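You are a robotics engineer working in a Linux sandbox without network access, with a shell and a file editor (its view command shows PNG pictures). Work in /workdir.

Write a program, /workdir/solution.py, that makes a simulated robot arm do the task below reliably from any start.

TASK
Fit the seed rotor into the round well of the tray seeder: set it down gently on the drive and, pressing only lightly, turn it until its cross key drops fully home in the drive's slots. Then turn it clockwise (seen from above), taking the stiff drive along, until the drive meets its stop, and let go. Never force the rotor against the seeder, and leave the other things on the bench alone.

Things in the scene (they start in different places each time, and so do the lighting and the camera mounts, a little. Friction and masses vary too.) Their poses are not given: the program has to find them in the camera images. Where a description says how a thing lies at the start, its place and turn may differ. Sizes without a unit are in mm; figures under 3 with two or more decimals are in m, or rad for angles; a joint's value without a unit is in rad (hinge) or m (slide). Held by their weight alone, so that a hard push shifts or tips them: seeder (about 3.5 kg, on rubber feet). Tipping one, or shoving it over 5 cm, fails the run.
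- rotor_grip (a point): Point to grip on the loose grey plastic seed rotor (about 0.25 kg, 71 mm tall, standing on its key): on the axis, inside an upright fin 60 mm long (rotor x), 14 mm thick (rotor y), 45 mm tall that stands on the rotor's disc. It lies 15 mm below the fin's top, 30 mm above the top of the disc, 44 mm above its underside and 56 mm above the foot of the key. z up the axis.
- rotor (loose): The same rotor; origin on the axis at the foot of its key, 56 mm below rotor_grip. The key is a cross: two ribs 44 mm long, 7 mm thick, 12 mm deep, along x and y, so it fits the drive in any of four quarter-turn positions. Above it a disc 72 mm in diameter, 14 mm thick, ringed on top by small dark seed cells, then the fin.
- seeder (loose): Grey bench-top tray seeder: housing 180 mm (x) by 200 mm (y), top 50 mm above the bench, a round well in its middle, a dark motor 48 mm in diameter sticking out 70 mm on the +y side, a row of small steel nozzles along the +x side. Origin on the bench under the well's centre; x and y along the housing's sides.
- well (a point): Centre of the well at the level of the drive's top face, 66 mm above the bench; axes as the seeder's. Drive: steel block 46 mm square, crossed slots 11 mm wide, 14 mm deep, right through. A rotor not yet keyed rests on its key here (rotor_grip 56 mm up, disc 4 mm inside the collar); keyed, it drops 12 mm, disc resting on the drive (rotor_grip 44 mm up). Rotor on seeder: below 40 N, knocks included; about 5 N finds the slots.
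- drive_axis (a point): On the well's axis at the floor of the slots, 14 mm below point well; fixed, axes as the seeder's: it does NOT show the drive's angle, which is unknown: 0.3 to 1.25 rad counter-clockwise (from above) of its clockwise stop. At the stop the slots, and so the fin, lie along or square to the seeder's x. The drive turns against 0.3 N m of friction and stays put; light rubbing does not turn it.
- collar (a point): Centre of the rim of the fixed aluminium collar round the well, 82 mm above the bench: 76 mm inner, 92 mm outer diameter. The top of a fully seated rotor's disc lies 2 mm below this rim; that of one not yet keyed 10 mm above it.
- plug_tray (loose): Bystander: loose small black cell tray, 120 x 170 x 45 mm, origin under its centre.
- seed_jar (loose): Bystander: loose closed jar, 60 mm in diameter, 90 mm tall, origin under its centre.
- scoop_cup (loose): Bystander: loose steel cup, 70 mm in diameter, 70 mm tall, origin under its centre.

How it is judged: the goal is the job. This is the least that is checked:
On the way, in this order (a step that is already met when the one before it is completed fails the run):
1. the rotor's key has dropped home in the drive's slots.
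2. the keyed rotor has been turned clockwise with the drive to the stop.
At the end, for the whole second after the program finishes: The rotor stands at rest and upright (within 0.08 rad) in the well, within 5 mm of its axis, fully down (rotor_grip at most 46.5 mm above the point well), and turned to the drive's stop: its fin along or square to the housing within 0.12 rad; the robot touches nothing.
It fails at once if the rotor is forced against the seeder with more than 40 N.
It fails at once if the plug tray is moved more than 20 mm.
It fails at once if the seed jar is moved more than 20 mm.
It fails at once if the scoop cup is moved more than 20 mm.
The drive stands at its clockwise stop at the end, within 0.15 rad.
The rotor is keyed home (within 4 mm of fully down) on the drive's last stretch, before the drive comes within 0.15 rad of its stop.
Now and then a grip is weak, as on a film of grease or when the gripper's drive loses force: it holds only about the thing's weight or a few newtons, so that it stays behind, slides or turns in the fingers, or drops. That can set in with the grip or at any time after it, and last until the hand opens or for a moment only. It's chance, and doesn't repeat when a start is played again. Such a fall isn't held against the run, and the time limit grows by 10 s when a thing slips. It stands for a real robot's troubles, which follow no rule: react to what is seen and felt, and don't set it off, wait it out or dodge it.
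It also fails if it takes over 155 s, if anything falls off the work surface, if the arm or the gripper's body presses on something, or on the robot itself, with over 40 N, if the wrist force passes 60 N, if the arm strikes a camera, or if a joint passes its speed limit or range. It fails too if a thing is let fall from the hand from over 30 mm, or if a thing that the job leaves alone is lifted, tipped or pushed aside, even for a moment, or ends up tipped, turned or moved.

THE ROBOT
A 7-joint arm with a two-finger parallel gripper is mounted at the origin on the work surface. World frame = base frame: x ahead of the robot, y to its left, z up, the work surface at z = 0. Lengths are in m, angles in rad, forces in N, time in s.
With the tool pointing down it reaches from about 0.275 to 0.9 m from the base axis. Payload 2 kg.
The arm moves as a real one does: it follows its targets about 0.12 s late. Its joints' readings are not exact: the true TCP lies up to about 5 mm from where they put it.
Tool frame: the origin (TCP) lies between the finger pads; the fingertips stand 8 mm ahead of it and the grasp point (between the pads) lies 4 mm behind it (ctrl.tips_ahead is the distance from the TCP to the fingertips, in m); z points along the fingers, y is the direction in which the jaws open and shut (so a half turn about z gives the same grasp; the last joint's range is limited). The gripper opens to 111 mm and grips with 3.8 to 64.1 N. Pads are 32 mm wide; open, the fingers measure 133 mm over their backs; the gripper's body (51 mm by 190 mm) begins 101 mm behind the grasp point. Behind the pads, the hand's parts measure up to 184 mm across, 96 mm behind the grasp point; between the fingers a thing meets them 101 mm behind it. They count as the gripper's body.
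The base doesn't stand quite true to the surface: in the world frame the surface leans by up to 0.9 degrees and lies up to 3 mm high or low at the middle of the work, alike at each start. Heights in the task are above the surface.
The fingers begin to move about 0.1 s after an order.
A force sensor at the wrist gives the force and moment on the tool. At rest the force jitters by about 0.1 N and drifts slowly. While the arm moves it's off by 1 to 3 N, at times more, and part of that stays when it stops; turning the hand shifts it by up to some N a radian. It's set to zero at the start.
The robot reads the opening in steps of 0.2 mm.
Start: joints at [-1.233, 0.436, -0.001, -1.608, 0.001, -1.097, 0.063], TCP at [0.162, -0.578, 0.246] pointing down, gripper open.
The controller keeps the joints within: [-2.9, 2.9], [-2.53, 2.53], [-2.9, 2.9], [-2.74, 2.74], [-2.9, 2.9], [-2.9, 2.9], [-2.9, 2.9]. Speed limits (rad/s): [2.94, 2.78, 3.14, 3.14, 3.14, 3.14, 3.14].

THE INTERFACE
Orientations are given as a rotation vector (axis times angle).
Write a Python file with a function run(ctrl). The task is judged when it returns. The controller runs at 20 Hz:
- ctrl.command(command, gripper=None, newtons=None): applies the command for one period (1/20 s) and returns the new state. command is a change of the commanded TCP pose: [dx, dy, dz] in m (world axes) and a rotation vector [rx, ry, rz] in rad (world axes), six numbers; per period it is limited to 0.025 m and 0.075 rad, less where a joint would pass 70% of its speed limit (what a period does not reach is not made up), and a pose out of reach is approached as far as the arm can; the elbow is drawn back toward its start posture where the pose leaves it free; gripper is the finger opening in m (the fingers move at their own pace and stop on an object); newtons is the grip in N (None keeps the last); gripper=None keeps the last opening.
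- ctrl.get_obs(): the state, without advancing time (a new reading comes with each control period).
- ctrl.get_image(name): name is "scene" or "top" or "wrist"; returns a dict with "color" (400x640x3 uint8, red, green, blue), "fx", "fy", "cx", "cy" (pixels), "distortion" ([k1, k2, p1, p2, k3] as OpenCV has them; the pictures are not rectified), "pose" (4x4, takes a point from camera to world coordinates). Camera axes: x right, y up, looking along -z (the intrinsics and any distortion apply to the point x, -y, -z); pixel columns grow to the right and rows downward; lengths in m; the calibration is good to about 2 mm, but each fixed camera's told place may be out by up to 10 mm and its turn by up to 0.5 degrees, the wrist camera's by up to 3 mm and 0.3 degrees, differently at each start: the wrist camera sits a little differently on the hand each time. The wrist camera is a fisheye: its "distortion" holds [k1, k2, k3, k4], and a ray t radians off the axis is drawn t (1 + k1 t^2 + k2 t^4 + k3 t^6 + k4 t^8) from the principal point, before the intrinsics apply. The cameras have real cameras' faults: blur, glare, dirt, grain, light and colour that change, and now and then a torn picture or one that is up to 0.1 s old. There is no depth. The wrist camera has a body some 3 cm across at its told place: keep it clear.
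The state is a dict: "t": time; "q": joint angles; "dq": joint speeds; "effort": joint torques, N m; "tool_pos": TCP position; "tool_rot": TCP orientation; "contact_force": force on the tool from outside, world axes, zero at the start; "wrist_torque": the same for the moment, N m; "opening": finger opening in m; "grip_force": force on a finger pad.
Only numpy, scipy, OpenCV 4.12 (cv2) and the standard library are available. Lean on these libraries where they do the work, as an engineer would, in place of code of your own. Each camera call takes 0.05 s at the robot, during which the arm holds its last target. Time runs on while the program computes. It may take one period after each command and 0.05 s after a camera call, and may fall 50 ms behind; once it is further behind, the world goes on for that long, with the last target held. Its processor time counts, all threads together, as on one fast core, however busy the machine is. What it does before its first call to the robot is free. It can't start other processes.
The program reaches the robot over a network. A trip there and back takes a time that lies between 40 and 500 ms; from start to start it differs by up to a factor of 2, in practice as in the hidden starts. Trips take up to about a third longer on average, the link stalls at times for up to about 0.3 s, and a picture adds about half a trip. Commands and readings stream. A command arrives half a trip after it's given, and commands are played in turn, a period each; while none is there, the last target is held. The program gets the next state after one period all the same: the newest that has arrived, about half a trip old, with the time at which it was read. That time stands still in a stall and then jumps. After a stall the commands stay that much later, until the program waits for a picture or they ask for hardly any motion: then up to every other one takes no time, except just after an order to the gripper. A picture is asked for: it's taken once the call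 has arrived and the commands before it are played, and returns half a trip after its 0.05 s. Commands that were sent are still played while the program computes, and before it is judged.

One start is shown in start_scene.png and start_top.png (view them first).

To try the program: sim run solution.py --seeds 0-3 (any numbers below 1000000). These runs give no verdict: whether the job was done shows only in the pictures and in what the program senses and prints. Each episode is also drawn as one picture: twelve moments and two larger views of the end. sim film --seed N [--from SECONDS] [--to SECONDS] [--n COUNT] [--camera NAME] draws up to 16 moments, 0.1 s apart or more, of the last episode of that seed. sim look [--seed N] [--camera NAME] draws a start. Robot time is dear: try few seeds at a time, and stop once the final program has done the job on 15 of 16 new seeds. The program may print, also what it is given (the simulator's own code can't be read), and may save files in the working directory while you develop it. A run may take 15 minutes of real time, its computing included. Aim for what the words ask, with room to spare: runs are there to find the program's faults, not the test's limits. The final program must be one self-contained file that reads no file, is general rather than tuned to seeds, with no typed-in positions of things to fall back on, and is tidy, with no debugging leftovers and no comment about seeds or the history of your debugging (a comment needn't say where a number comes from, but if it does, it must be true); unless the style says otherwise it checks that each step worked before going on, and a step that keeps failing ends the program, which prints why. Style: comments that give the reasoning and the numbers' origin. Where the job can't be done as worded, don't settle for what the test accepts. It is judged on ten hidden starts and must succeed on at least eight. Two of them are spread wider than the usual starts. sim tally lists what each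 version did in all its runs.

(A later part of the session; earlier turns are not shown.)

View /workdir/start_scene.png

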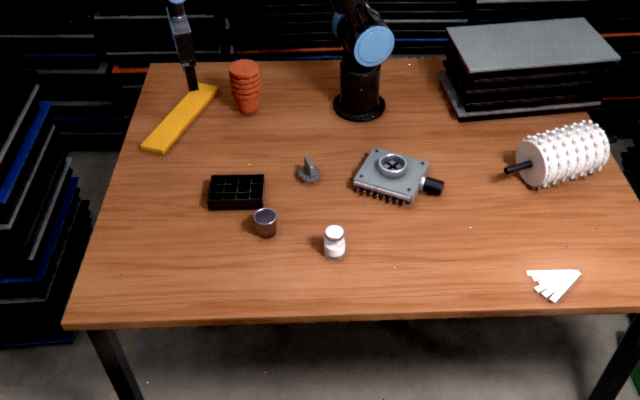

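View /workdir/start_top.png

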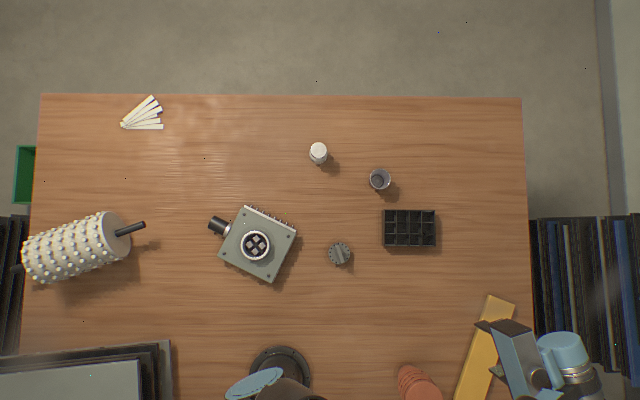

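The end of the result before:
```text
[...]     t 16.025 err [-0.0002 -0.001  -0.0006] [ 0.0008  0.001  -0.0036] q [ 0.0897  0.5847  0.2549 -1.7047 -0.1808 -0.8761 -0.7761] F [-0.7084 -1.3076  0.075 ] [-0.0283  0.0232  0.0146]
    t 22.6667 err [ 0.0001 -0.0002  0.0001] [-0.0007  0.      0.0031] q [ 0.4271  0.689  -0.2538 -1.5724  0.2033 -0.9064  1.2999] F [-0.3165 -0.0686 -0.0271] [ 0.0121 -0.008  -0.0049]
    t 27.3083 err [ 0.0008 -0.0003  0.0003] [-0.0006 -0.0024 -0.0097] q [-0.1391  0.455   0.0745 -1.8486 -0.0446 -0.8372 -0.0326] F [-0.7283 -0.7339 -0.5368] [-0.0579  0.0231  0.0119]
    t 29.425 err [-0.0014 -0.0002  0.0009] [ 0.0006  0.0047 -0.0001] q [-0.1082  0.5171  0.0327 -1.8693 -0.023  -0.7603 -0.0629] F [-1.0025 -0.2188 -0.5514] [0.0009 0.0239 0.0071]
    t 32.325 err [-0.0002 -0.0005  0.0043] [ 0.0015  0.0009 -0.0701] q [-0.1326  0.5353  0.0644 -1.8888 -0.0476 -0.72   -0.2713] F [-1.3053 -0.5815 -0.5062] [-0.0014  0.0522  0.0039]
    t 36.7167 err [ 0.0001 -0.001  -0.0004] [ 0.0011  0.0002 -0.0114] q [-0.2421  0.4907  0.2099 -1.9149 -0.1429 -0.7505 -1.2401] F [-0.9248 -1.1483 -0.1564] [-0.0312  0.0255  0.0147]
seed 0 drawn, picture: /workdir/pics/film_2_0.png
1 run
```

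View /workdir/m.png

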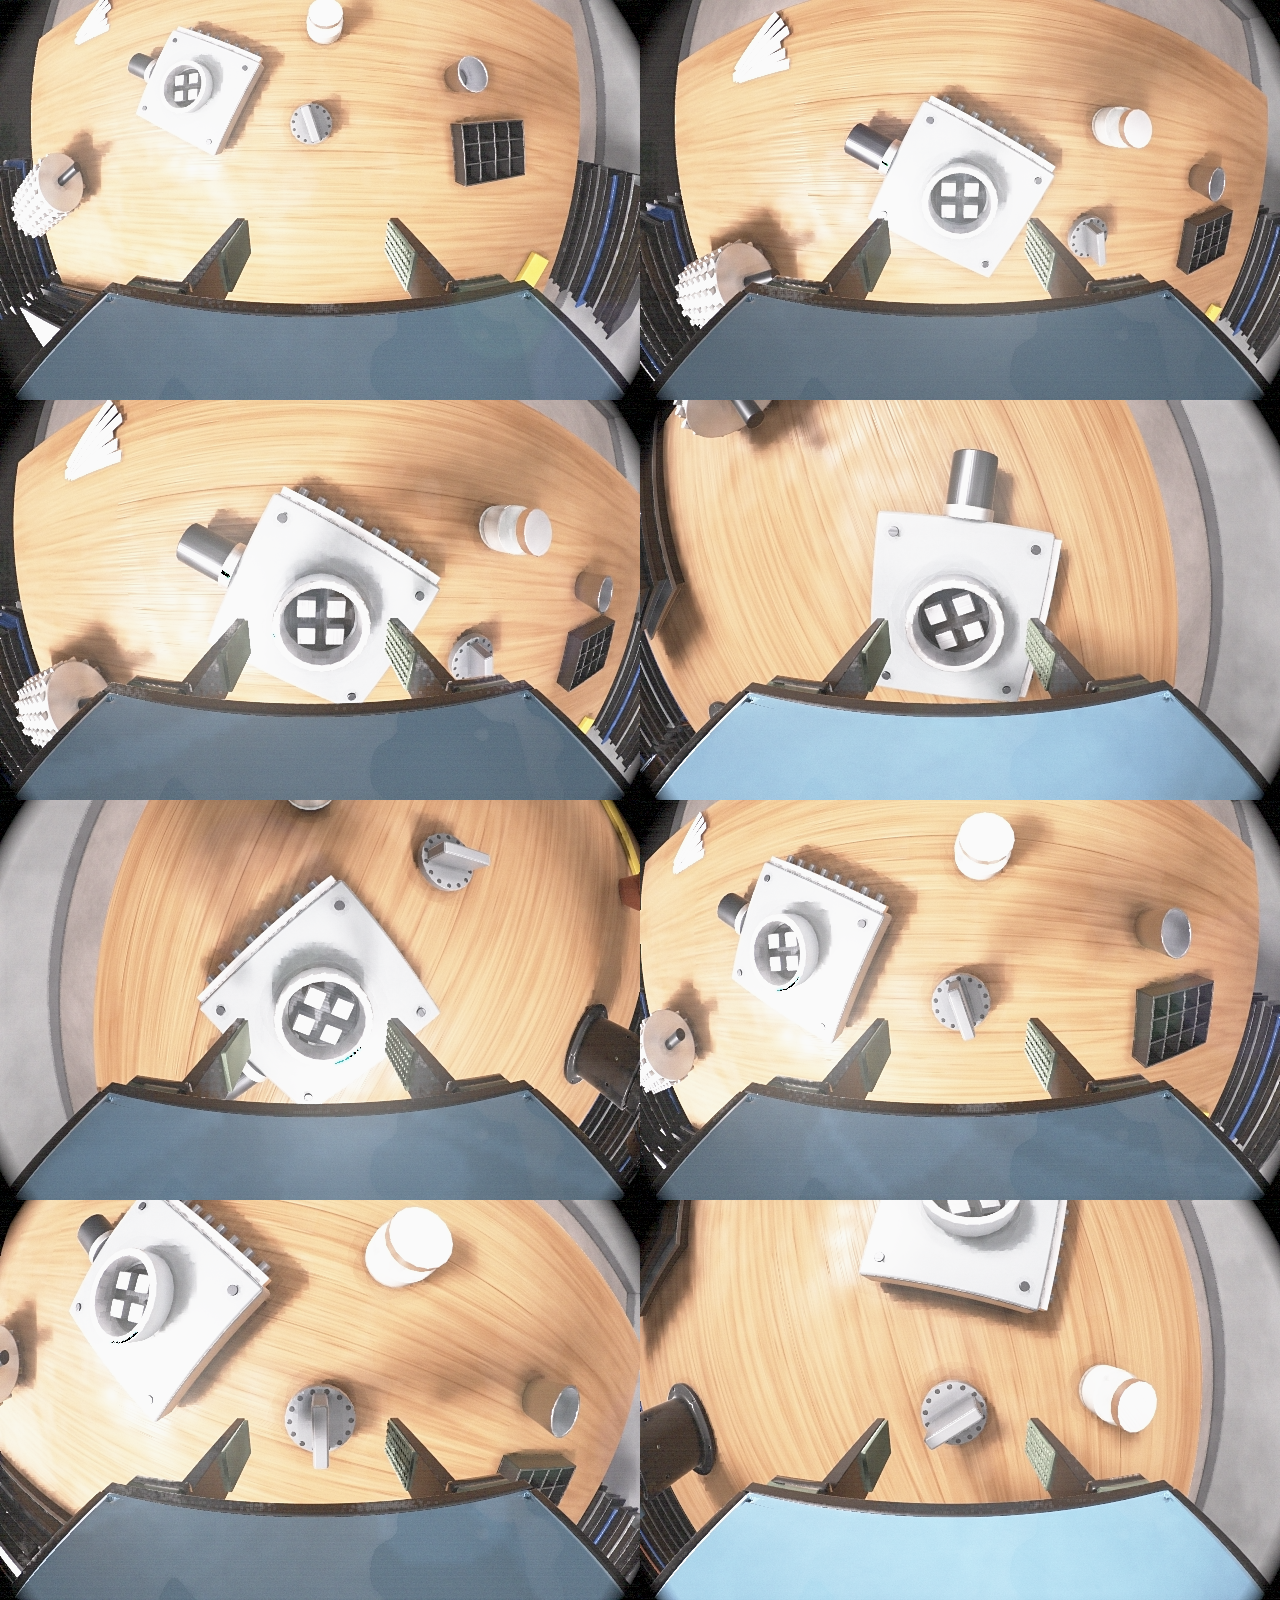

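```bash
cd /workdir; python3 -c "
import pickle,cv2,numpy as np
np.set_printoptions(precision=2,suppress=True,linewidth=150)
ims,log=pickle.load(open('d/p1.pkl','rb'))
f=lambda i,x,y,s:cv2.resize(ims[i]['color'][y-s:y+s,x-s:x+s,::-1],(700,700),interpolation=cv2.INTER_CUBIC)
cv2.imwrite('m.png',np.vstack([np.hstack([f(4,322,220,70),f(7,315,220,70)]),np.hstack([f(13,320,220,55),f(15,315,215,55)])]))
for p,o in log[110:190:2]:print(round(o['t'],3),p*1000,(o['tool_pos']-p)*1000,o['contact_force'])
from scipy.spatial.transform import Rotation as R
for im in ims[1:]:
  o=im['obs'];T=np.eye(4);T[:3,:3]=R.from_rotvec(o['tool_rot']).as_matrix();T[:3,3]=o['tool_pos'];M=np.linalg.inv(T)@im['pose'];print(o['t'],M[:3,3]*1000,R.from_matrix(M[:3,:3]).as_rotvec()*1000,o['tool_pos']*1000)
"; python3 -c "import matplotlib"
```

View /workdir/m.png

```text
7.083 [588.48  85.78 219.29] [-105.28 -141.61   61.57] [-0.86 -0.46  0.23]
7.183 [598.9   99.77 213.21] [-103.91 -139.66   60.75] [-1.44  0.01  0.52]
7.208 [607.6  111.44 208.14] [-109.47 -147.11   64.  ] [-1.37 -0.37  0.21]
7.292 [614.35 120.49 204.21] [-105.33 -141.44   61.54] [-1.73 -0.71 -0.46]
7.392 [618.95 126.66 201.53] [ -96.22 -129.04   56.12] [-1.31 -0.04  1.22]
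7.6 [621.28 129.79 200.17] [-69.34 -92.44  40.07] [-0.78 -0.11 -0.51]
7.625 [621.57 130.18 200.  ] [-66.19 -88.15  38.18] [-1.29 -0.09 -0.97]
7.725 [621.57 130.18 200.  ] [-52.82 -69.94  30.13] [-1.47  0.29 -0.69]
7.892 [621.57 130.18 200.  ] [-32.69 -42.64  18.06] [-0.26  0.46  0.19]
7.992 [621.57 130.18 200.  ] [-22.19 -28.96  12.22] [-1.59 -0.69 -0.35]
7.992 [621.57 130.18 200.  ] [-22.19 -28.96  12.22] [-1.59 -0.69 -0.35]
8.083 [621.57 130.18 200.  ] [-13.91 -17.9    7.84] [-0.5  0.5 -0. ]
8.183 [621.57 130.18 200.  ] [-7.21 -8.89  4.13] [-0.77  0.27 -0.05]
10.308 [621.57 130.18 198.04] [ 0.01 -0.35  2.23] [-1.07 -0.62 -0.1 ]
10.383 [621.57 130.18 183.51] [ 0.01 -0.35 16.77] [-1.2  -0.48  0.14]
10.483 [621.57 130.18 160.  ] [ 0.02 -0.42 40.28] [-0.87 -0.38  0.13]
10.608 [621.57 130.18 136.49] [ 0.05 -0.54 63.79] [-1.12 -0.53 -0.01]
10.708 [621.57 130.18 121.96] [ 0.05 -0.57 78.32] [-1.07 -0.43 -0.05]
10.725 [621.57 130.18 120.  ] [ 0.06 -0.58 80.28] [-1.19 -0.6  -0.03]
10.825 [621.57 130.18 120.  ] [ 0.06 -0.58 80.28] [-1.03 -0.52  0.09]
11.033 [621.57 130.18 120.  ] [ 1.57 -0.31 77.49] [-0.71 -0.63  1.84]
11.125 [621.57 130.18 120.  ] [ 2.53 -0.63 64.53] [-1.15 -0.73  1.53]
11.225 [621.57 130.18 120.  ] [ 1.5  -0.65 40.65] [-0.75  0.03  0.28]
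11.308 [621.57 130.18 120.  ] [ 0.18 -0.54 19.75] [-0.96 -0.9  -0.63]
11.392 [621.57 130.18 120.  ] [-1.17 -0.77  4.1 ] [-0.97 -0.44 -1.75]
13.317 [621.57 130.18 120.  ] [ 0.07 -0.38  0.34] [-0.64 -0.33 -0.09]
13.417 [621.57 130.18 120.  ] [ 0.07 -0.38  0.34] [-0.89 -0.12 -0.08]
13.533 [621.57 130.18 120.  ] [ 0.07 -0.38  0.34] [-0.72 -0.11 -0.16]
13.633 [621.57 130.18 120.  ] [ 0.06 -0.38  0.34] [-0.83 -0.07  0.06]
13.725 [621.57 130.18 120.  ] [ 0.07 -0.39  0.34] [-1.15 -0.31 -0.02]
13.825 [621.57 130.18 120.  ] [ 0.07 -0.39  0.34] [-0.82 -0.11  0.05]
13.842 [621.57 130.18 120.  ] [ 0.07 -0.39  0.34] [-0.82 -0.17 -0.18]
13.925 [621.57 130.18 120.  ] [ 0.06 -0.29  0.27] [-0.92 -0.36  0.17]
14.025 [621.57 130.18 120.  ] [ 0.07 -0.24  0.19] [-1.09 -0.19 -0.14]
14.2 [621.57 130.18 120.  ] [ 0.51 -0.4  -0.06] [-0.8  -0.22  0.05]
14.333 [621.57 130.18 120.  ] [ 0.15 -0.22 -0.78] [-0.91 -0.37  0.11]
14.425 [621.57 130.18 120.  ] [ 0.07 -0.33 -0.81] [-1.09 -0.55 -0.3 ]
14.525 [621.57 130.18 120.  ] [ 0.05 -0.39 -0.72] [-0.94 -0.28  0.47]
14.625 [621.57 130.18 120.  ] [ 0.08 -0.38 -0.68] [-1.01 -0.88 -0.26]
14.708 [621.57 130.18 120.  ] [ 0.11 -0.48 -0.65] [-1.1  -0.6   0.07]
5.725 [  83.06    0.4  -188.66] [2080.8  2082.8   274.55] [ 450.08 -100.21  300.22]
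9.275 [  83.14    0.33 -188.6 ] [2080.95 2082.58  274.85] [621.58 129.83 200.28]
10.2583 [  83.12    0.12 -188.56] [2081.19 2082.24  274.79] [621.59 129.83 200.28]
12.3917 [  83.14    0.16 -189.53] [2082.05 2083.15  273.99] [621.64 129.79 120.34]
13.2667 [  83.12    0.12 -188.55] [2081.18 2082.25  274.79] [621.64 129.8  120.34]
16.9583 [  82.9     0.2  -188.63] [2080.95 2082.6   275.27] [621.5  129.9  120.26]
17.85 [  83.31   -0.02 -188.56] [2081.53 2081.87  274.75] [621.63 129.59 120.26]
23.6583 [  82.95    0.09 -188.41] [2081.38 2081.96  274.25] [621.73 129.62 120.47]
24.5 [  83.44    0.21 -188.56] [2080.71 2082.8   274.88] [621.65 129.91 120.46]
28.275 [  83.1     0.14 -188.57] [2081.24 2082.21  274.76] [548.74 -84.45 150.28]
30.4417 [  83.09    0.18 -189.5 ] [2081.8  2083.11  273.35] [548.88 -84.51 110.38]
31.225 [  83.17    0.12 -188.58] [2081.34 2082.39  274.5 ] [548.76 -84.49 110.3 ]
33.4417 [  83.06    0.14 -188.58] [2081.17 2082.19  274.97] [548.79 -84.45  90.25]
34.3167 [  83.08    0.11 -188.52] [2081.15 2082.22  274.91] [548.84 -84.45  90.28]
37.7833 [  82.95    0.19 -188.61] [2080.84 2082.62  274.5 ] [548.73 -84.36 110.27]
38.65 [  83.18    0.11 -188.56] [2081.3  2082.14  274.78] [548.67 -84.67 110.26]
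Traceback (most recent call last):
  File "<string>", line 1, in <module>
    import matplotlib
ModuleNotFoundError: No module named 'matplotlib'
```

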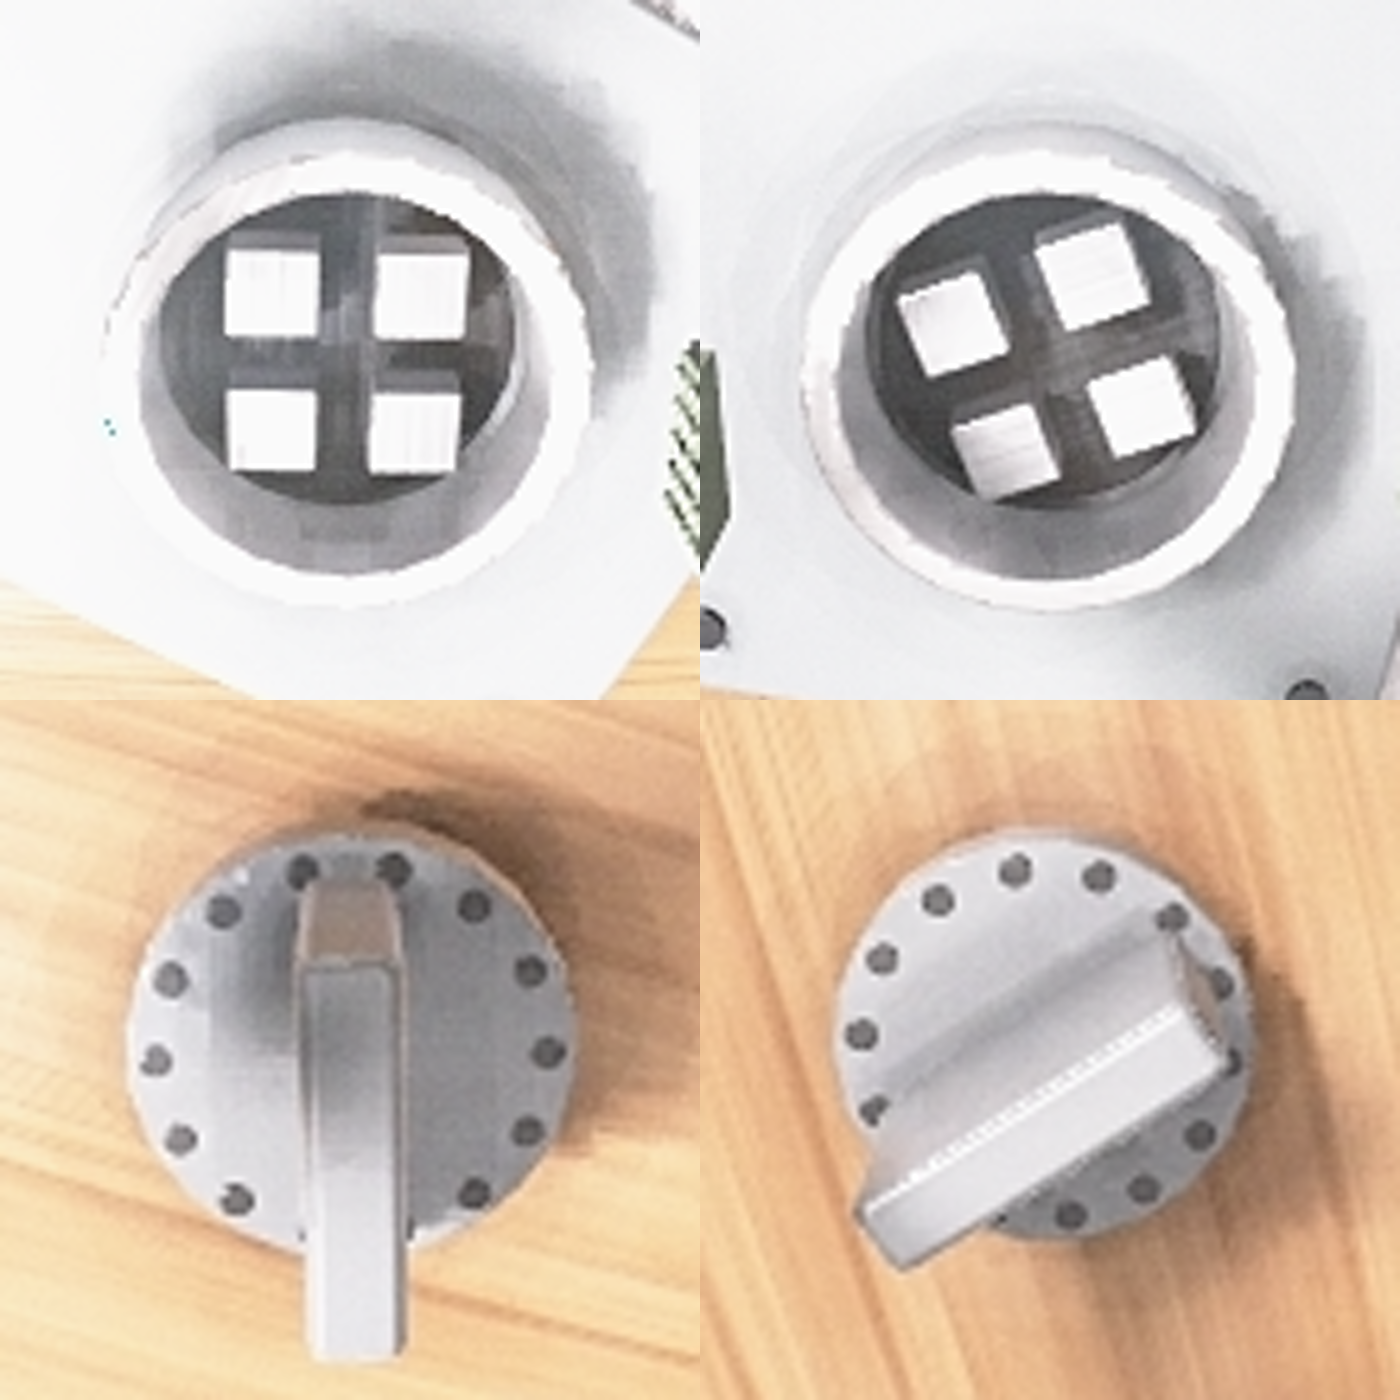

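```bash
cd /workdir; cat > dev/t1.py <<'E'
import pickle,cv2,numpy as np
ims,log=pickle.load(open('d/p1.pkl','rb'))
def plan(im,c,half,res,yaw=0):
    K=np.array([[im['fx'],0,im['cx']],[0,im['fy'],im['cy']],[0,0,1]])
    a=np.arange(-half,half,res);X,Y=np.meshgrid(a,-a)
    P=np.stack([c[0]+X*np.cos(yaw)-Y*np.sin(yaw),c[1]+X*np.sin(yaw)+Y*np.cos(yaw),X*0+c[2]],-1).reshape(-1,3)
    C=(P-im['pose'][:3,3])@im['pose'][:3,:3]*[1,-1,-1]
    uv=cv2.fisheye.distortPoints((C[:,:2]/C[:,2:])[None],K,im['distortion']).reshape(*X.shape,2).astype('f4')
    return cv2.remap(im['color'][...,::-1].copy(),uv,None,cv2.INTER_CUBIC)
S=[.6216,.1302,.05];Q=[.5487,-.0841,.026]
cv2.imwrite('m.png',np.vstack([np.hstack([plan(ims[i],S,.14,.0004,-.5) for i in (3,7)]),np.hstack([plan(ims[i],Q,.07,.0002) for i in (14,16)])]))
E
python3 dev/t1.py
```

View /workdir/m.png

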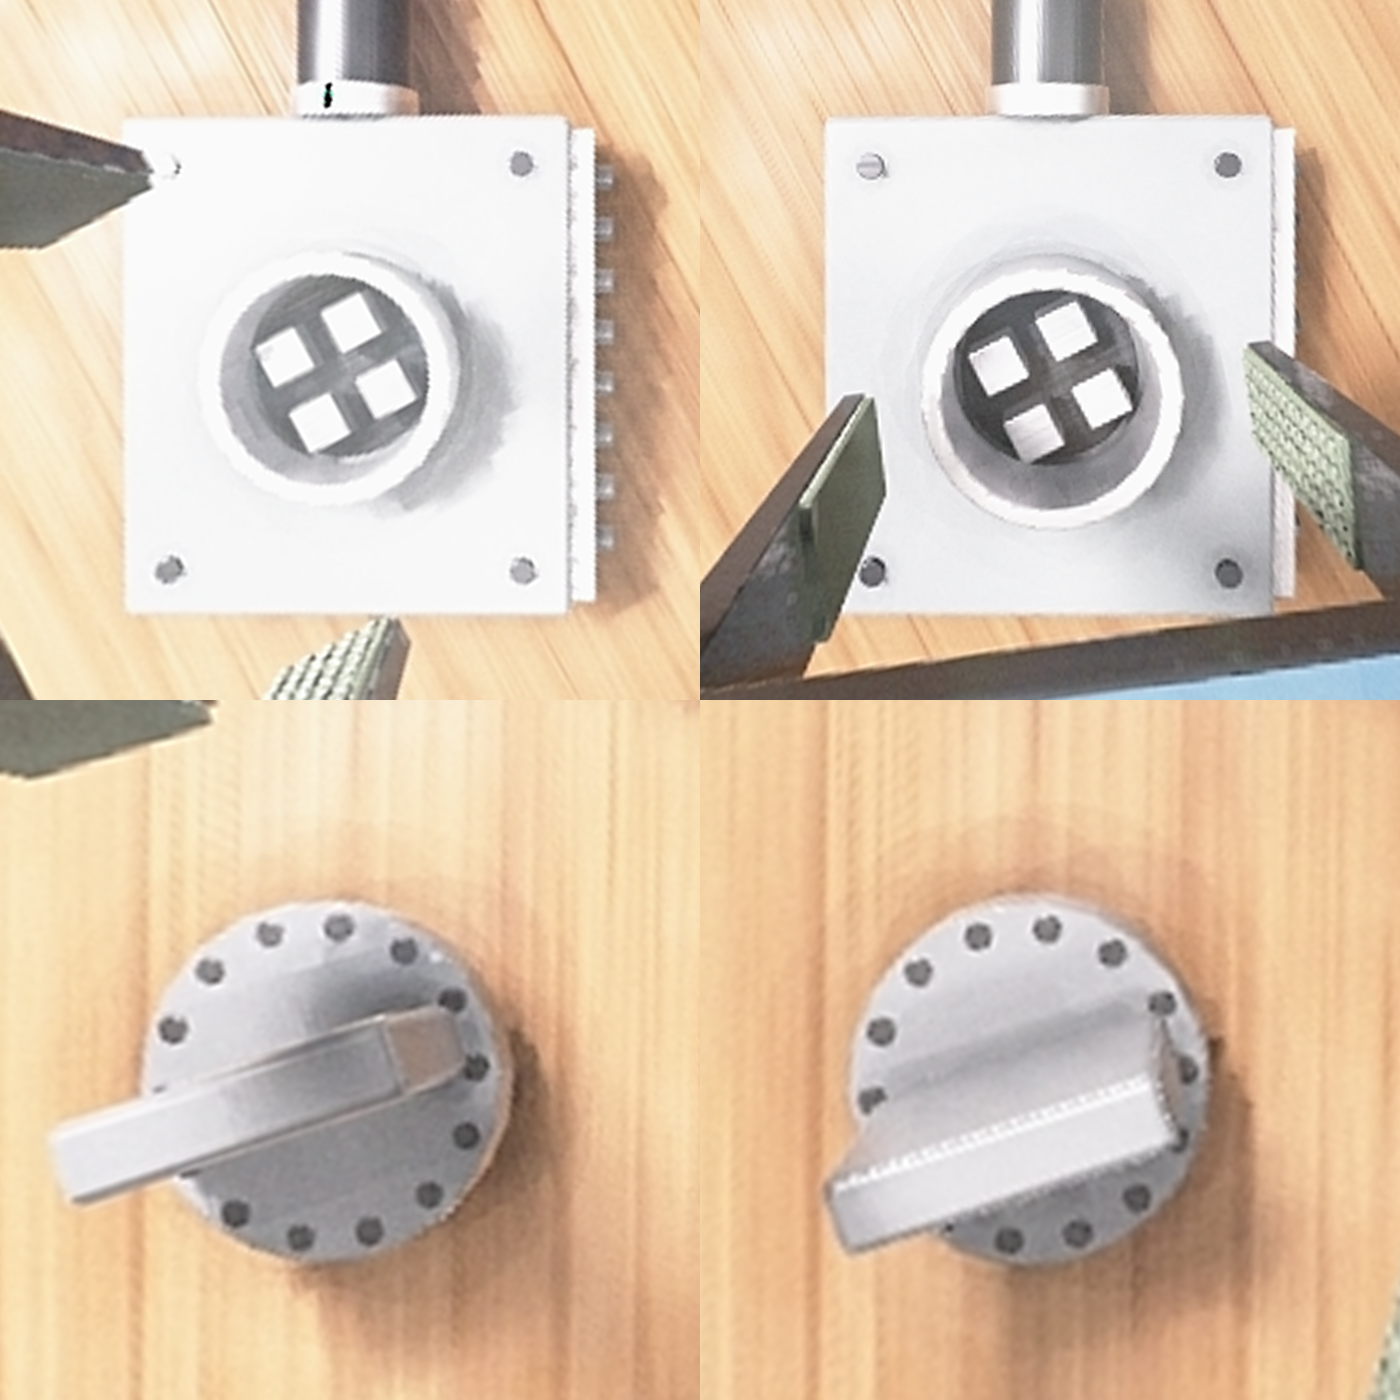

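```bash
cd /workdir; cat > dev/vision.py <<'E'
import cv2
import numpy as np
from scipy.optimize import least_squares
from scipy.spatial.transform import Rotation

MM = 1e-3
QUARTER = np.pi / 2

# Sizes from the task description. Seeder heights are above the bench, rotor
# heights above the foot of its key.
HOUSING_HALF = np.array([90, 100]) * MM
HOUSING_TOP, DRIVE_TOP, RIM_TOP = 50 * MM, 66 * MM, 82 * MM
RIM_INNER, RIM_OUTER = 38 * MM, 46 * MM
DRIVE_HALF, SLOT_HALF = 23 * MM, 5.5 * MM
KEY_DEPTH, DISC_TOP, FIN_TOP = 12 * MM, 26 * MM, 71 * MM
DISC_RADIUS = 36 * MM
FIN_HALF = np.array([30, 7]) * MM
# Details the description leaves out, measured in wrist-camera pictures.
SCREW_PLACE, SCREW_RADIUS = np.array([72, 82]) * MM, 5 * MM
CELLS, CELL_RING, CELL_RADIUS = 14, 31 * MM, 2.6 * MM

CORNERS = np.array([[1, 1], [-1, 1], [-1, -1], [1, -1]])


# ---------------------------------------------------------------- geometry

def frame(position, rotvec=(0, 0, 0)):
    """4x4 pose from a position and a rotation vector."""
    pose = np.eye(4)
    pose[:3, :3] = Rotation.from_rotvec(rotvec).as_matrix()
    pose[:3, 3] = position
    return pose


def spin(angle):
    return frame((0, 0, 0), (0, 0, angle))


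def apply(pose, points):
    return points @ pose[:3, :3].T + pose[:3, 3]


def yaw_of(pose):
    return np.arctan2(pose[1, 0], pose[0, 0])


def tilt_of(pose):
    return np.arccos(min(1.0, pose[2, 2]))


def nearest(angle, to, period):
    """The angle, shifted by whole periods to lie closest to `to`."""
    return to + (angle - to + period / 2) % period - period / 2


def blocked(eye, points, low, high):
    """Whether an axis-aligned box cuts the sight line to each point (slab test)."""
    rays = points - eye + 1e-12
    a, b = (np.asarray(low) - eye) / rays, (np.asarray(high) - eye) / rays
    enter, leave = np.minimum(a, b).max(1), np.maximum(a, b).min(1)
    return (enter < leave) & (enter < 0.995) & (leave > 0)


# An edge model is an array with a row per sample: the point (3), the direction
# across the edge (3), and the sign of the brightness step in that direction
# (0 where it depends on the light or on the background).

def circle_edges(centre, radius, z, count, sign):
    angle = np.arange(count) * 2 * np.pi / count
    out = np.c_[np.cos(angle), np.sin(angle)]
    return np.c_[centre + radius * out, np.full(count, z), out, np.zeros(count), np.full(count, sign)]


def rectangle_edges(centre, half, z, step, sign):
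    rows = []
    for axis in (0, 1):
        count = max(2, int(2 * half[1 - axis] / step))
        for along in np.linspace(-0.7, 0.7, count):
            for side in (-1, 1):
                out = side * np.eye(2)[axis]
                point = centre + half * (out + along * np.eye(2)[1 - axis])
                rows.append([*point, z, *out, 0, sign])
    return np.array(rows)


def moved(pose, edges):
    return np.c_[apply(pose, edges[:, :3]), edges[:, 3:6] @ pose[:3, :3].T, edges[:, 6]]


AXIS = np.zeros(2)
CELL_ANGLES = (np.arange(CELLS) + 0.5) * 2 * np.pi / CELLS
CELL_CENTRES = CELL_RING * np.c_[np.cos(CELL_ANGLES), np.sin(CELL_ANGLES)]
CELL_EDGES = np.vstack([circle_edges(c, CELL_RADIUS, DISC_TOP, 8, 1) for c in CELL_CENTRES])
DISC_EDGES = circle_edges(AXIS, DISC_RADIUS, DISC_TOP, 40, 0)
FIN_EDGES = rectangle_edges(AXIS, FIN_HALF, FIN_TOP, 4 * MM, 0)
BLOCK_EDGES = np.vstack([
    rectangle_edges(c * (DRIVE_HALF + SLOT_HALF) / 2, np.full(2, (DRIVE_HALF - SLOT_HALF) / 2),
                    DRIVE_TOP, 4 * MM, -1) for c in CORNERS])
RIM_EDGES = np.vstack([circle_edges(AXIS, RIM_INNER, RIM_TOP, 60, 1),
                       circle_edges(AXIS, RIM_OUTER, RIM_TOP, 60, -1)])
HOUSING_EDGES = np.vstack([rectangle_edges(AXIS, HOUSING_HALF, HOUSING_TOP, 10 * MM, 0)]
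                          + [circle_edges(c * SCREW_PLACE, SCREW_RADIUS, HOUSING_TOP, 8, 1) for c in CORNERS])


# ------------------------------------------------------------------ vision

class View:
    """One picture with its camera model; for the wrist camera, also the hand's state."""

    def __init__(self, picture, hand=None, opening=None):
        self.hand, self.opening = hand, opening
        self.matrix = np.array([[picture["fx"], 0, picture["cx"]], [0, picture["fy"], picture["cy"]], [0, 0, 1]])
        self.distortion = np.asarray(picture["distortion"], float)
        self.pose = picture["pose"] @ np.diag([1.0, -1, -1, 1])  # to OpenCV's camera axes
        self.colour = cv2.GaussianBlur(picture["color"].astype(np.float32), (0, 0), 0.6)

    def project(self, points, mount=np.eye(4)):
        """Pixels of world points; `mount` corrects the told camera pose."""
        pose = self.pose @ mount
        local = (points - pose[:3, 3]) @ pose[:3, :3]
        local[:, 2] = np.maximum(local[:, 2], 1e-3)
        if self.hand is not None:
            flat = local[None, :, :2] / local[None, :, 2:]
            return cv2.fisheye.distortPoints(flat, self.matrix, self.distortion)[0]
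        return cv2.projectPoints(local, np.zeros(3), np.zeros(3), self.matrix, self.distortion)[0][:, 0]

    def sample(self, pixels):
        return cv2.remap(self.colour, pixels.astype(np.float32), None, cv2.INTER_CUBIC,
                         borderMode=cv2.BORDER_REPLICATE)

    def plan(self, centre, half, step):
        """The picture redrawn on the level plane through `centre`, and each cell's world point."""
        x, y = (np.arange(-round(h / step), round(h / step) + 1) * step for h in np.broadcast_to(half, 2))
        grid = centre + np.stack(np.meshgrid(x, y, [0.0]), -1)[:, :, 0]
        return self.sample(self.project(grid.reshape(-1, 3)).reshape(len(y), len(x), 2)), grid

    def sees(self, points, rotor=None):
        """Which points are in the picture and hidden by neither the gripper nor the rotor's fin."""
        seen = np.all((self.project(points) > 4) & (self.project(points) < np.array([636, 396])), axis=1)
        boxes = []
        if self.hand is not None:
            # The gripper's stated sizes, padded by some 3 mm for the camera's mounting error.
            inner, outer = self.opening / 2 - 2 * MM, self.opening / 2 + 14 * MM
            boxes += [(self.hand, (-0.019, inner, -0.11), (0.019, outer, 0.010)),
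                      (self.hand, (-0.019, -outer, -0.11), (0.019, -inner, 0.010)),
                      (self.hand, (-0.030, -0.1, -0.2), (0.030, 0.1, -0.097))]
        if rotor is not None:
            boxes.append((rotor, (*-FIN_HALF, DISC_TOP), (*FIN_HALF, FIN_TOP - MM)))
        for pose, low, high in boxes:
            back = np.linalg.inv(pose)
            seen &= ~blocked(apply(back, self.pose[:3, 3]), apply(back, points), low, high)
        return seen

    def slopes(self, edges, reach):
        """Edge strength along a short line across each model edge.

        Returns the lines' middles, their directions, the offsets along them (pixels) and the strengths."""
        pixels = self.project(edges[:, :3])
        tangent = self.project(edges[:, :3] + 0.5 * MM * np.cross([0, 0, 1], edges[:, 3:6])) - pixels
        across = np.c_[tangent[:, 1], -tangent[:, 0]] / (np.linalg.norm(tangent, axis=1)[:, None] + 1e-9)
        across *= np.sign(np.sum(across * (self.project(edges[:, :3] + 0.5 * MM * edges[:, 3:6]) - pixels), 1))[:, None]
        offsets = np.arange(-reach - 0.5, reach + 0.6, 0.5)
        profile = self.sample(pixels[:, None] + offsets[None, :, None] * across[:, None])
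        slope = profile[:, 2:] - profile[:, :-2]
        sign = edges[:, 6:]
        strength = np.where(sign == 0, np.sqrt(np.mean(slope ** 2, 2)), sign * slope.mean(2))
        return pixels, across, offsets[1:-1], strength

    def find_edges(self, edges, reach):
        """Sub-pixel image edges near the model's: (pixels, directions across, whether one was found)."""
        pixels, across, offsets, strength = self.slopes(edges, reach)
        row = np.arange(len(edges))
        best = np.clip(strength.argmax(1), 1, len(offsets) - 2)
        before, peak, after = (strength[row, best + k] for k in (-1, 0, 1))
        found = (peak >= before) & (peak >= after) & (peak > 3.0)
        shift = offsets[best] + 0.25 * (after - before) / np.maximum(2 * peak - before - after, 1e-6)
        return pixels + np.where(found, shift, 0)[:, None] * across, across, found


def fit_edges(views, model, visible, spread, reaches):
    """Fits a model to the edges in some pictures.

    model(x) gives the world edges and the camera mount correction for parameters x, which start at zero
    and are expected within `spread`. Returns x and, per view, which edges are visible and which agree."""
    x = np.zeros(len(spread))
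    for reach in reaches:
        edges, mount = model(x)
        matches = []
        for view in views:
            target, across, found = view.corrected(mount).find_edges(edges, reach)
            seen = visible(view.corrected(mount), edges[:, :3], x)
            matches.append((view, target, across, seen, found & seen))

        def misses(x):
            edges, mount = model(x)
            return [np.sum((view.project(edges[:, :3], mount) - target) * across, 1)
                    for view, target, across, _, _ in matches]

        def residuals(scaled):
            # Half a pixel is taken as an edge's noise; the Cauchy loss mutes stray edges.
            return np.concatenate([m[match[4]] / 0.5 for m, match in zip(misses(scaled * spread), matches)] + [scaled])

        x = spread * least_squares(residuals, x / spread, loss="cauchy", xtol=1e-3, ftol=1e-3, max_nfev=12).x
    return x, [(match[3], match[4] & (np.abs(m) < 0.8)) for m, match in zip(misses(x), matches)]


def _corrected(self, mount):
    import copy
    v = copy.copy(self); v.pose = self.pose @ mount; return v
View.corrected = _corrected


def share(checks, part):
    """Share of the visible edges in a slice of the model that agree with the fit, in the worst view."""
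    return min(agree[part].sum() / max(seen[part].sum(), 0.25 * len(seen[part])) for seen, agree in checks)


def peaks(score, grid, count, apart):
    """World points of the highest, well separated peaks of a score map."""
    score, found = score.copy(), []
    for _ in range(count):
        at = np.unravel_index(score.argmax(), score.shape)
        found.append((grid[at], score[at]))
        score[np.linalg.norm(grid - grid[at], axis=2) < apart] = -np.inf
    return found


def correlate(image, template):
    """Normalised correlation, the same size as the image."""
    pad = template.shape[0] // 2
    padded = cv2.copyMakeBorder(image, pad, pad, pad, pad, cv2.BORDER_REPLICATE)
    return cv2.matchTemplate(padded, template.astype(np.float32), cv2.TM_CCOEFF_NORMED)


def template_grid(half, step, angle=0.0):
    """x and y of a square template's cells, in axes turned by `angle`."""
    ticks = np.arange(-round(half / step), round(half / step) + 1) * step
    x, y = np.meshgrid(ticks, ticks)
    return x * np.cos(angle) + y * np.sin(angle), y * np.cos(angle) - x * np.sin(angle)


def drive_template(half, step, angle):
    """The well from above: four bright blocks on a dark floor, in a bright collar."""
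    x, y = np.abs(template_grid(half, step, angle))
    blocks = (np.minimum(x, y) > SLOT_HALF) & (np.maximum(x, y) < DRIVE_HALF)
    return cv2.GaussianBlur((blocks | (np.hypot(x, y) > RIM_INNER)).astype(np.float32), (0, 0), 0.8)


def search_bench(view):
    """Likely places of the seeder and of the rotor in the overhead picture, best first."""
    step = 2.5 * MM
    middle, half = np.array([0.55, 0, 0]), (0.4, 0.7)  # covers the arm's reach ahead of its base

    def greyness(colour):
        # 0 for wood, which fills most of the area, and 1 for grey. Taking blue against red makes it
        # blind to shadows; the brightest cells' tint gives the light's colour.
        colour = cv2.GaussianBlur(colour, (0, 0), 1.0)
        tint = np.log((colour[..., 2] + 8) / (colour[..., 0] + 8))
        wood, grey = np.percentile(tint, (45, 97))
        return np.clip((tint - wood) / (grey - wood), 0, 1).astype(np.float32)

    def mean_in_ring(image, inner, outer):
        radius = np.hypot(*template_grid(outer, step))
        ring = ((radius >= inner) & (radius <= outer)).astype(np.float32)
        return cv2.filter2D(image, -1, ring / ring.sum())

    def in_reach(grid):
        return np.abs(np.hypot(grid[..., 0], grid[..., 1]) - 0.59) < 0.33

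    colour, grid = view.plan(middle + [0, 0, DRIVE_TOP], half, step)
    match = np.max([correlate(colour.mean(2), drive_template(RIM_OUTER, step, angle))
                    for angle in np.arange(6) * QUARTER / 6], axis=0)
    seeders = peaks(match * mean_in_ring(greyness(colour), 0.05, 0.08) * in_reach(grid), grid, 3, 0.08)

    colour, grid = view.plan(middle + [0, 0, DISC_TOP], half, step)
    grey = greyness(colour)
    blob = mean_in_ring(grey, 0, DISC_RADIUS) - mean_in_ring(grey, DISC_RADIUS + 3 * MM, DISC_RADIUS + 14 * MM)
    rotors = peaks(blob * in_reach(grid), grid, 5, 0.06)
    return seeders, rotors


def spot_seeder(view, near):
    """Rough seeder pose and drive angle from one wrist picture."""
    step = 1 * MM
    colour, grid = view.plan(np.r_[near[:2], DRIVE_TOP], 0.07, step)
    angles = np.arange(30) * QUARTER / 30
    match = np.array([correlate(colour.mean(2), drive_template(27 * MM, step, a)) for a in angles])
    turn, *at = np.unravel_index(match.argmax(), match.shape)
    place = frame(np.r_[grid[tuple(at)][:2], 0])

    def outline(yaw):
        edges = moved(place @ spin(yaw), HOUSING_EDGES)
        return np.sqrt(np.maximum(view.slopes(edges, 2.5)[3].max(1), 0))[view.sees(edges[:, :3])].mean()

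    yaw = max(np.arange(0, np.pi, 0.025), key=outline)
    return place @ spin(yaw), angles[turn] - yaw, match.max()


def fit_seeder(views, pose, drive):
    """Seeder pose, drive angle and camera mount correction from wrist pictures at different hand turns."""
    def unpack(x):
        return pose @ frame(x[:3], x[3:6]), drive + x[6], frame(x[7:10], x[10:13])

    def model(x):
        seeder, angle, mount = unpack(x)
        return moved(seeder, np.vstack([moved(spin(angle), BLOCK_EDGES), RIM_EDGES, HOUSING_EDGES])), mount

    spread = np.array([.01, .01, .006, .01, .01, .05, .05] + [.002] * 3 + [.003] * 3)
    x, checks = fit_edges(views, model, lambda view, points, x: view.sees(points), spread, (5, 3, 2, 1.5))
    blocks = len(BLOCK_EDGES)
    return *unpack(x), (share(checks, slice(blocks)), share(checks, slice(blocks, blocks + len(RIM_EDGES))), share(checks, slice(blocks + len(RIM_EDGES), None)))


def spot_rotor(view, near, heights, half):
    """Rough pose of an upright rotor, from its ring of dark cells and its fin."""
    step, pitch = 1 * MM, 2 * np.pi / CELLS
    best = (-1, None)
    for height in heights:
        colour, grid = view.plan(np.r_[near[:2], height + DISC_TOP], half + DISC_RADIUS, step)
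        level = np.log(colour.mean(2) + 10)
        spots = cv2.morphologyEx(level, cv2.MORPH_BLACKHAT, cv2.getStructuringElement(cv2.MORPH_ELLIPSE, (9, 9)))
        spots = np.minimum(spots, 0.4)
        for angle in np.arange(8) * pitch / 8:
            x, y = template_grid(DISC_RADIUS, step, angle)
            gap = np.hypot(x[..., None] - CELL_CENTRES[:, 0], y[..., None] - CELL_CENTRES[:, 1]).min(2)
            match = correlate(spots, np.exp(-(gap / CELL_RADIUS) ** 2))
            at = np.unravel_index(match.argmax(), match.shape)
            if match[at] > best[0]:
                best = (match[at], frame(np.r_[grid[at][:2], height], (0, 0, angle)))
    return best[1], best[0]


def fit_rotor(view, pose, tilt=0.01):
    edges = np.vstack([CELL_EDGES, DISC_EDGES, FIN_EDGES])
    lift = frame((0, 0, DISC_TOP))

    def unpack(x):
        return pose @ lift @ frame(x[:3], x[3:]) @ np.linalg.inv(lift)

    spread = np.array([.005, .005, .008, tilt, tilt, .05])
    x, checks = fit_edges([view], lambda x: (moved(unpack(x), edges), np.eye(4)),
                          lambda view, points, x: view.sees(points, unpack(x)), spread, (2.5, 2, 1.5))
    n = len(CELL_EDGES)
    return unpack(x), (share(checks, slice(n)), share(checks, slice(n, n + len(DISC_EDGES))), share(checks, slice(n + len(DISC_EDGES), None)))


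def fin_scores(view, pose):
    out = []
    for k in range(CELLS // 2):
        p = pose @ spin(k * 2 * np.pi / CELLS)
        fin = moved(p, FIN_EDGES); cells = moved(p, CELL_EDGES)
        s = np.sqrt(np.maximum(view.slopes(fin, 1.5)[3].max(1), 0))[view.sees(fin[:, :3])].mean()
        c = np.sqrt(np.maximum(view.slopes(cells, 1)[3].max(1), 0)); seen = view.sees(cells[:, :3], p)
        out.append((s, c[seen].mean()))
    return np.array(out)
E
cat > dev/t2.py <<'E'
import sys;sys.path.insert(0,'dev')
from vision import *
import pickle,time
np.set_printoptions(precision=2,suppress=True,linewidth=170)
ims,log=pickle.load(open('d/p1.pkl','rb'))
def V(im):
    o=im['obs']
    return View(im,frame(o['tool_pos'],o['tool_rot']),o['opening']) if im['name']=='wrist' else View(im)
vs=[V(i) for i in ims]
def show(p): return np.r_[p[:3,3]*1e3,np.degrees(p[:2,2]),np.degrees(yaw_of(p))]
def draw(v,e,c,s=75,seen=None):
    u=v.project(e[:,:3]);c=v.project(c[None])[0].astype(int);k=600/(2*s)
    im=cv2.resize(cv2.getRectSubPix(v.colour.clip(0,255).astype('u1'),(2*s,2*s),(c[0]-.5,c[1]-.5))[...,::-1].copy(),(600,600),interpolation=cv2.INTER_CUBIC)
    for p,ok in zip((u-c+s+.5)*k-.5,seen): cv2.circle(im,tuple(np.round(p).astype(int)),1,(0,255,0) if ok else (0,0,255),-1)
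    return im
if __name__=='__main__':
  t=time.process_time();S,Q=search_bench(vs[0]);print(S,Q,time.process_time()-t)
  for i in range(2,10):
    t=time.process_time();p,d,m=spot_seeder(vs[i],S[0][0]);t1=time.process_time()
    p2,d2,M,q=fit_seeder([vs[i]],p,d);print(i,show(p),round(m,2),show(p2),round(d2%QUARTER,3),np.array(q),t1-t,time.process_time()-t1)
  for idx in [(5,7),(4,9),(7,9),(6,8),(5,7,9),(3,5,7,9)]:
    p,d,m=spot_seeder(vs[idx[0]],S[0][0]);t=time.process_time()
    p2,d2,M,q=fit_seeder([vs[i] for i in idx],p,d);print(idx,show(p2),round(d2%QUARTER,3),M[:3,3]*1e3,np.degrees(Rotation.from_matrix(M[:3,:3]).as_rotvec()),np.array(q),time.process_time()-t)
  out=[]
  e=moved(p2,np.vstack([moved(spin(d2),BLOCK_EDGES),RIM_EDGES,HOUSING_EDGES]))
  for i in (5,7): v=vs[i].corrected(M);out.append(draw(v,e,apply(p2,np.array([0,0,.066])),130,v.sees(e[:,:3])))
  for i in (1,10,11,12,13,14,15,16):
    v=vs[i].corrected(M);t=time.process_time();p,m=spot_rotor(v,Q[0][0],[p2[2,3]],.035);f=fin_scores(v,p);k=f.prod(1).argmax();p=p@spin(k*2*np.pi/14)
    p,q=fit_rotor(v,p);print(i,round(m,2),show(p),np.array(q),time.process_time()-t,f.T[0],f.T[1])
    if i in (14,16): e=moved(p,np.vstack([CELL_EDGES,DISC_EDGES,FIN_EDGES]));out.append(draw(v,e,apply(p,np.array([0,0,.03])),55,v.sees(e[:,:3],p)))
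  cv2.imwrite('m.png',np.vstack([np.hstack(out[:2]),np.hstack(out[2:])]))
E
python3 dev/t2.py
```

View /workdir/m.png

```text
[(array([0.62, 0.13, 0.07]), np.float32(0.7531365)), (array([ 0.54, -0.44,  0.07]), np.float32(0.2505895)), (array([0.72, 0.23, 0.07]), np.float32(0.17130563))] [(array([ 0.67, -0.38,  0.03]), np.float32(0.8935673)), (array([ 0.74, -0.1 ,  0.03]), np.float32(0.75920486)), (array([ 0.55, -0.09,  0.03]), np.float32(0.45697063)), (array([0.7 , 0.26, 0.03]), np.float32(0.44514853)), (array([0.72, 0.16, 0.03]), np.float32(0.42129582))] 1.0002812150000002
2 [616.5  125.5    0.     0.     0.   151.83] 0.95 [617.09 125.7   -1.16  -1.21  -0.2  151.52] 0.478 [1.   0.89 0.71] 0.14462581300000021 0.033387384000000075
3 [616.5  125.5    0.     0.     0.   151.83] 0.95 [617.03 125.67  -1.22  -1.16  -0.19 151.51] 0.478 [1.   0.88 0.72] 0.13401931099999986 0.04368525199999995
4 [615.5  125.5    0.     0.     0.   151.83] 0.95 [614.47 126.14  -0.98   0.65  -0.62 151.43] 0.473 [1.   0.7  0.72] 0.14070970300000019 0.04986400599999996
5 [615.5 125.5   0.    0.    0.  150.4] 0.95 [614.47 126.17  -1.     0.62  -0.67 151.39] 0.472 [1.   0.66 0.73] 0.13665733800000002 0.04874345099999999
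6 [617.5  124.5    0.     0.     0.   151.83] 0.94 [618.73 124.41   1.03  -1.     0.45 151.6 ] 0.479 [1.   0.77 0.7 ] 0.1418123849999997 0.04668196200000008
7 [617.5  124.5    0.     0.     0.   151.83] 0.94 [618.82 124.33   1.03  -1.05   0.52 151.64] 0.478 [1.   0.76 0.7 ] 0.15677352199999994 0.051909162999999925
8 [615.5  127.5    0.     0.     0.   151.83] 0.91 [615.49 128.08  -0.73  -0.14  -0.62 151.52] 0.481 [0.98 0.69 0.72] 0.13916683500000016 0.03962312499999987
9 [615.5  127.5    0.     0.     0.   151.83] 0.91 [615.37 128.07  -0.82  -0.04  -0.61 151.54] 0.48 [0.98 0.68 0.75] 0.1531796759999997 0.031221900000000247
(5, 7) [618.4  126.2    0.24  -0.9    0.26 151.7 ] 0.473 [-0.57 -0.45 -0.09] [ 0.24 -0.09 -0.01] [1.   0.65 0.47] 0.09526466900000052
(4, 9) [616.47 127.08  -1.13   0.18  -0.52 151.5 ] 0.476 [-1.48 -0.9  -0.34] [0.13 0.13 0.03] [0.98 0.68 0.73] 0.08478603700000065
(7, 9) [618.07 126.35  -0.15  -0.83   0.   151.54] 0.478 [-0.3   0.14  0.02] [ 0.34 -0.19 -0.02] [0.98 0.65 0.5 ] 0.06742007999999977
(6, 8) [618.12 126.24   0.08  -0.89   0.09 151.49] 0.48 [-0.67 -0.28 -0.06] [ 0.23 -0.1  -0.02] [1.   0.68 0.44] 0.07094515300000026
(5, 7, 9) [617.96 126.63  -0.74  -0.76  -0.17 151.49] 0.476 [0.01 0.91 0.15] [ 0.56 -0.25 -0.02] [0.98 0.65 0.44] 0.20832530800000004
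(3, 5, 7, 9) [618.37 126.15   0.26  -1.06   0.22 151.58] 0.476 [-1.35 -2.89 -0.18] [-0.37  0.06  0.03] [0.98 0.68 0.44] 0.2911258969999997
1 0.22 [ 737.85 -419.45   -6.96   -0.25    0.08   78.27] [0.17 0.21 0.42] 0.20360114699999965 [1.88 2.02 2.15 2.25 1.94 1.41 1.54] [1.67 1.66 1.68 1.47 1.55 1.5  1.55]
10 0.25 [ 652.47 -374.23  -13.59   -0.13    0.13  172.82] [0.5  0.54 0.44] 0.080360035 [2.45 2.26 2.09 1.82 2.08 2.49 2.7 ] [1.96 1.89 1.81 1.89 1.84 1.99 2.01]
11 0.29 [ 652.89 -374.84  -13.54    0.35    0.67  164.71] [0.4  0.64 0.28] 0.053590521999999474 [3.05 2.57 2.49 2.18 2.02 2.67 3.12] [2.09 1.97 1.84 1.73 1.76 2.07 2.17]
12 0.27 [ 651.54 -365.52   -6.76   -1.04    0.25  173.57] [0.47 0.32 0.47] 0.05192834799999968 [3.18 2.66 2.56 1.93 2.29 2.98 3.52] [1.89 1.84 1.75 1.62 1.86 1.96 1.98]
13 0.32 [ 649.83 -364.59   -4.82    0.12    0.3   177.36] [0.31 0.46 0.53] 0.05167935500000009 [3.95 3.06 2.75 1.89 3.04 3.52 4.35] [1.95 2.   1.77 1.63 1.91 2.06 2.1 ]
14 0.3 [ 652.26 -370.02   -9.57    1.82   -0.34  172.83] [0.45 0.38 0.42] 0.054185596000000835 [3.99 3.19 2.87 1.95 2.93 3.54 4.36] [1.9  1.88 1.76 1.65 1.86 2.   1.99]
15 0.21 [ 704.   -319.5     0.26    0.      0.      3.21] [0. 0. 0.] 0.04194307800000008 [nan nan nan nan nan nan nan] [nan nan nan nan nan nan nan]
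16 0.2 [ 709.   -335.5     0.26    0.      0.      9.64] [0. 0. 0.] 0.04319154600000008 [nan nan nan nan nan nan nan] [nan nan nan nan nan nan nan]
/workdir/dev/vision.py:352: RuntimeWarning: Mean of empty slice.
  s = np.sqrt(np.maximum(view.slopes(fin, 1.5)[3].max(1), 0))[view.sees(fin[:, :3])].mean()
numpy/_core/_methods.py:144: RuntimeWarning: invalid value encountered in scalar divide
  ret = ret.dtype.type(ret / rcount)
/workdir/dev/vision.py:354: RuntimeWarning: Mean of empty slice.
  out.append((s, c[seen].mean()))
```

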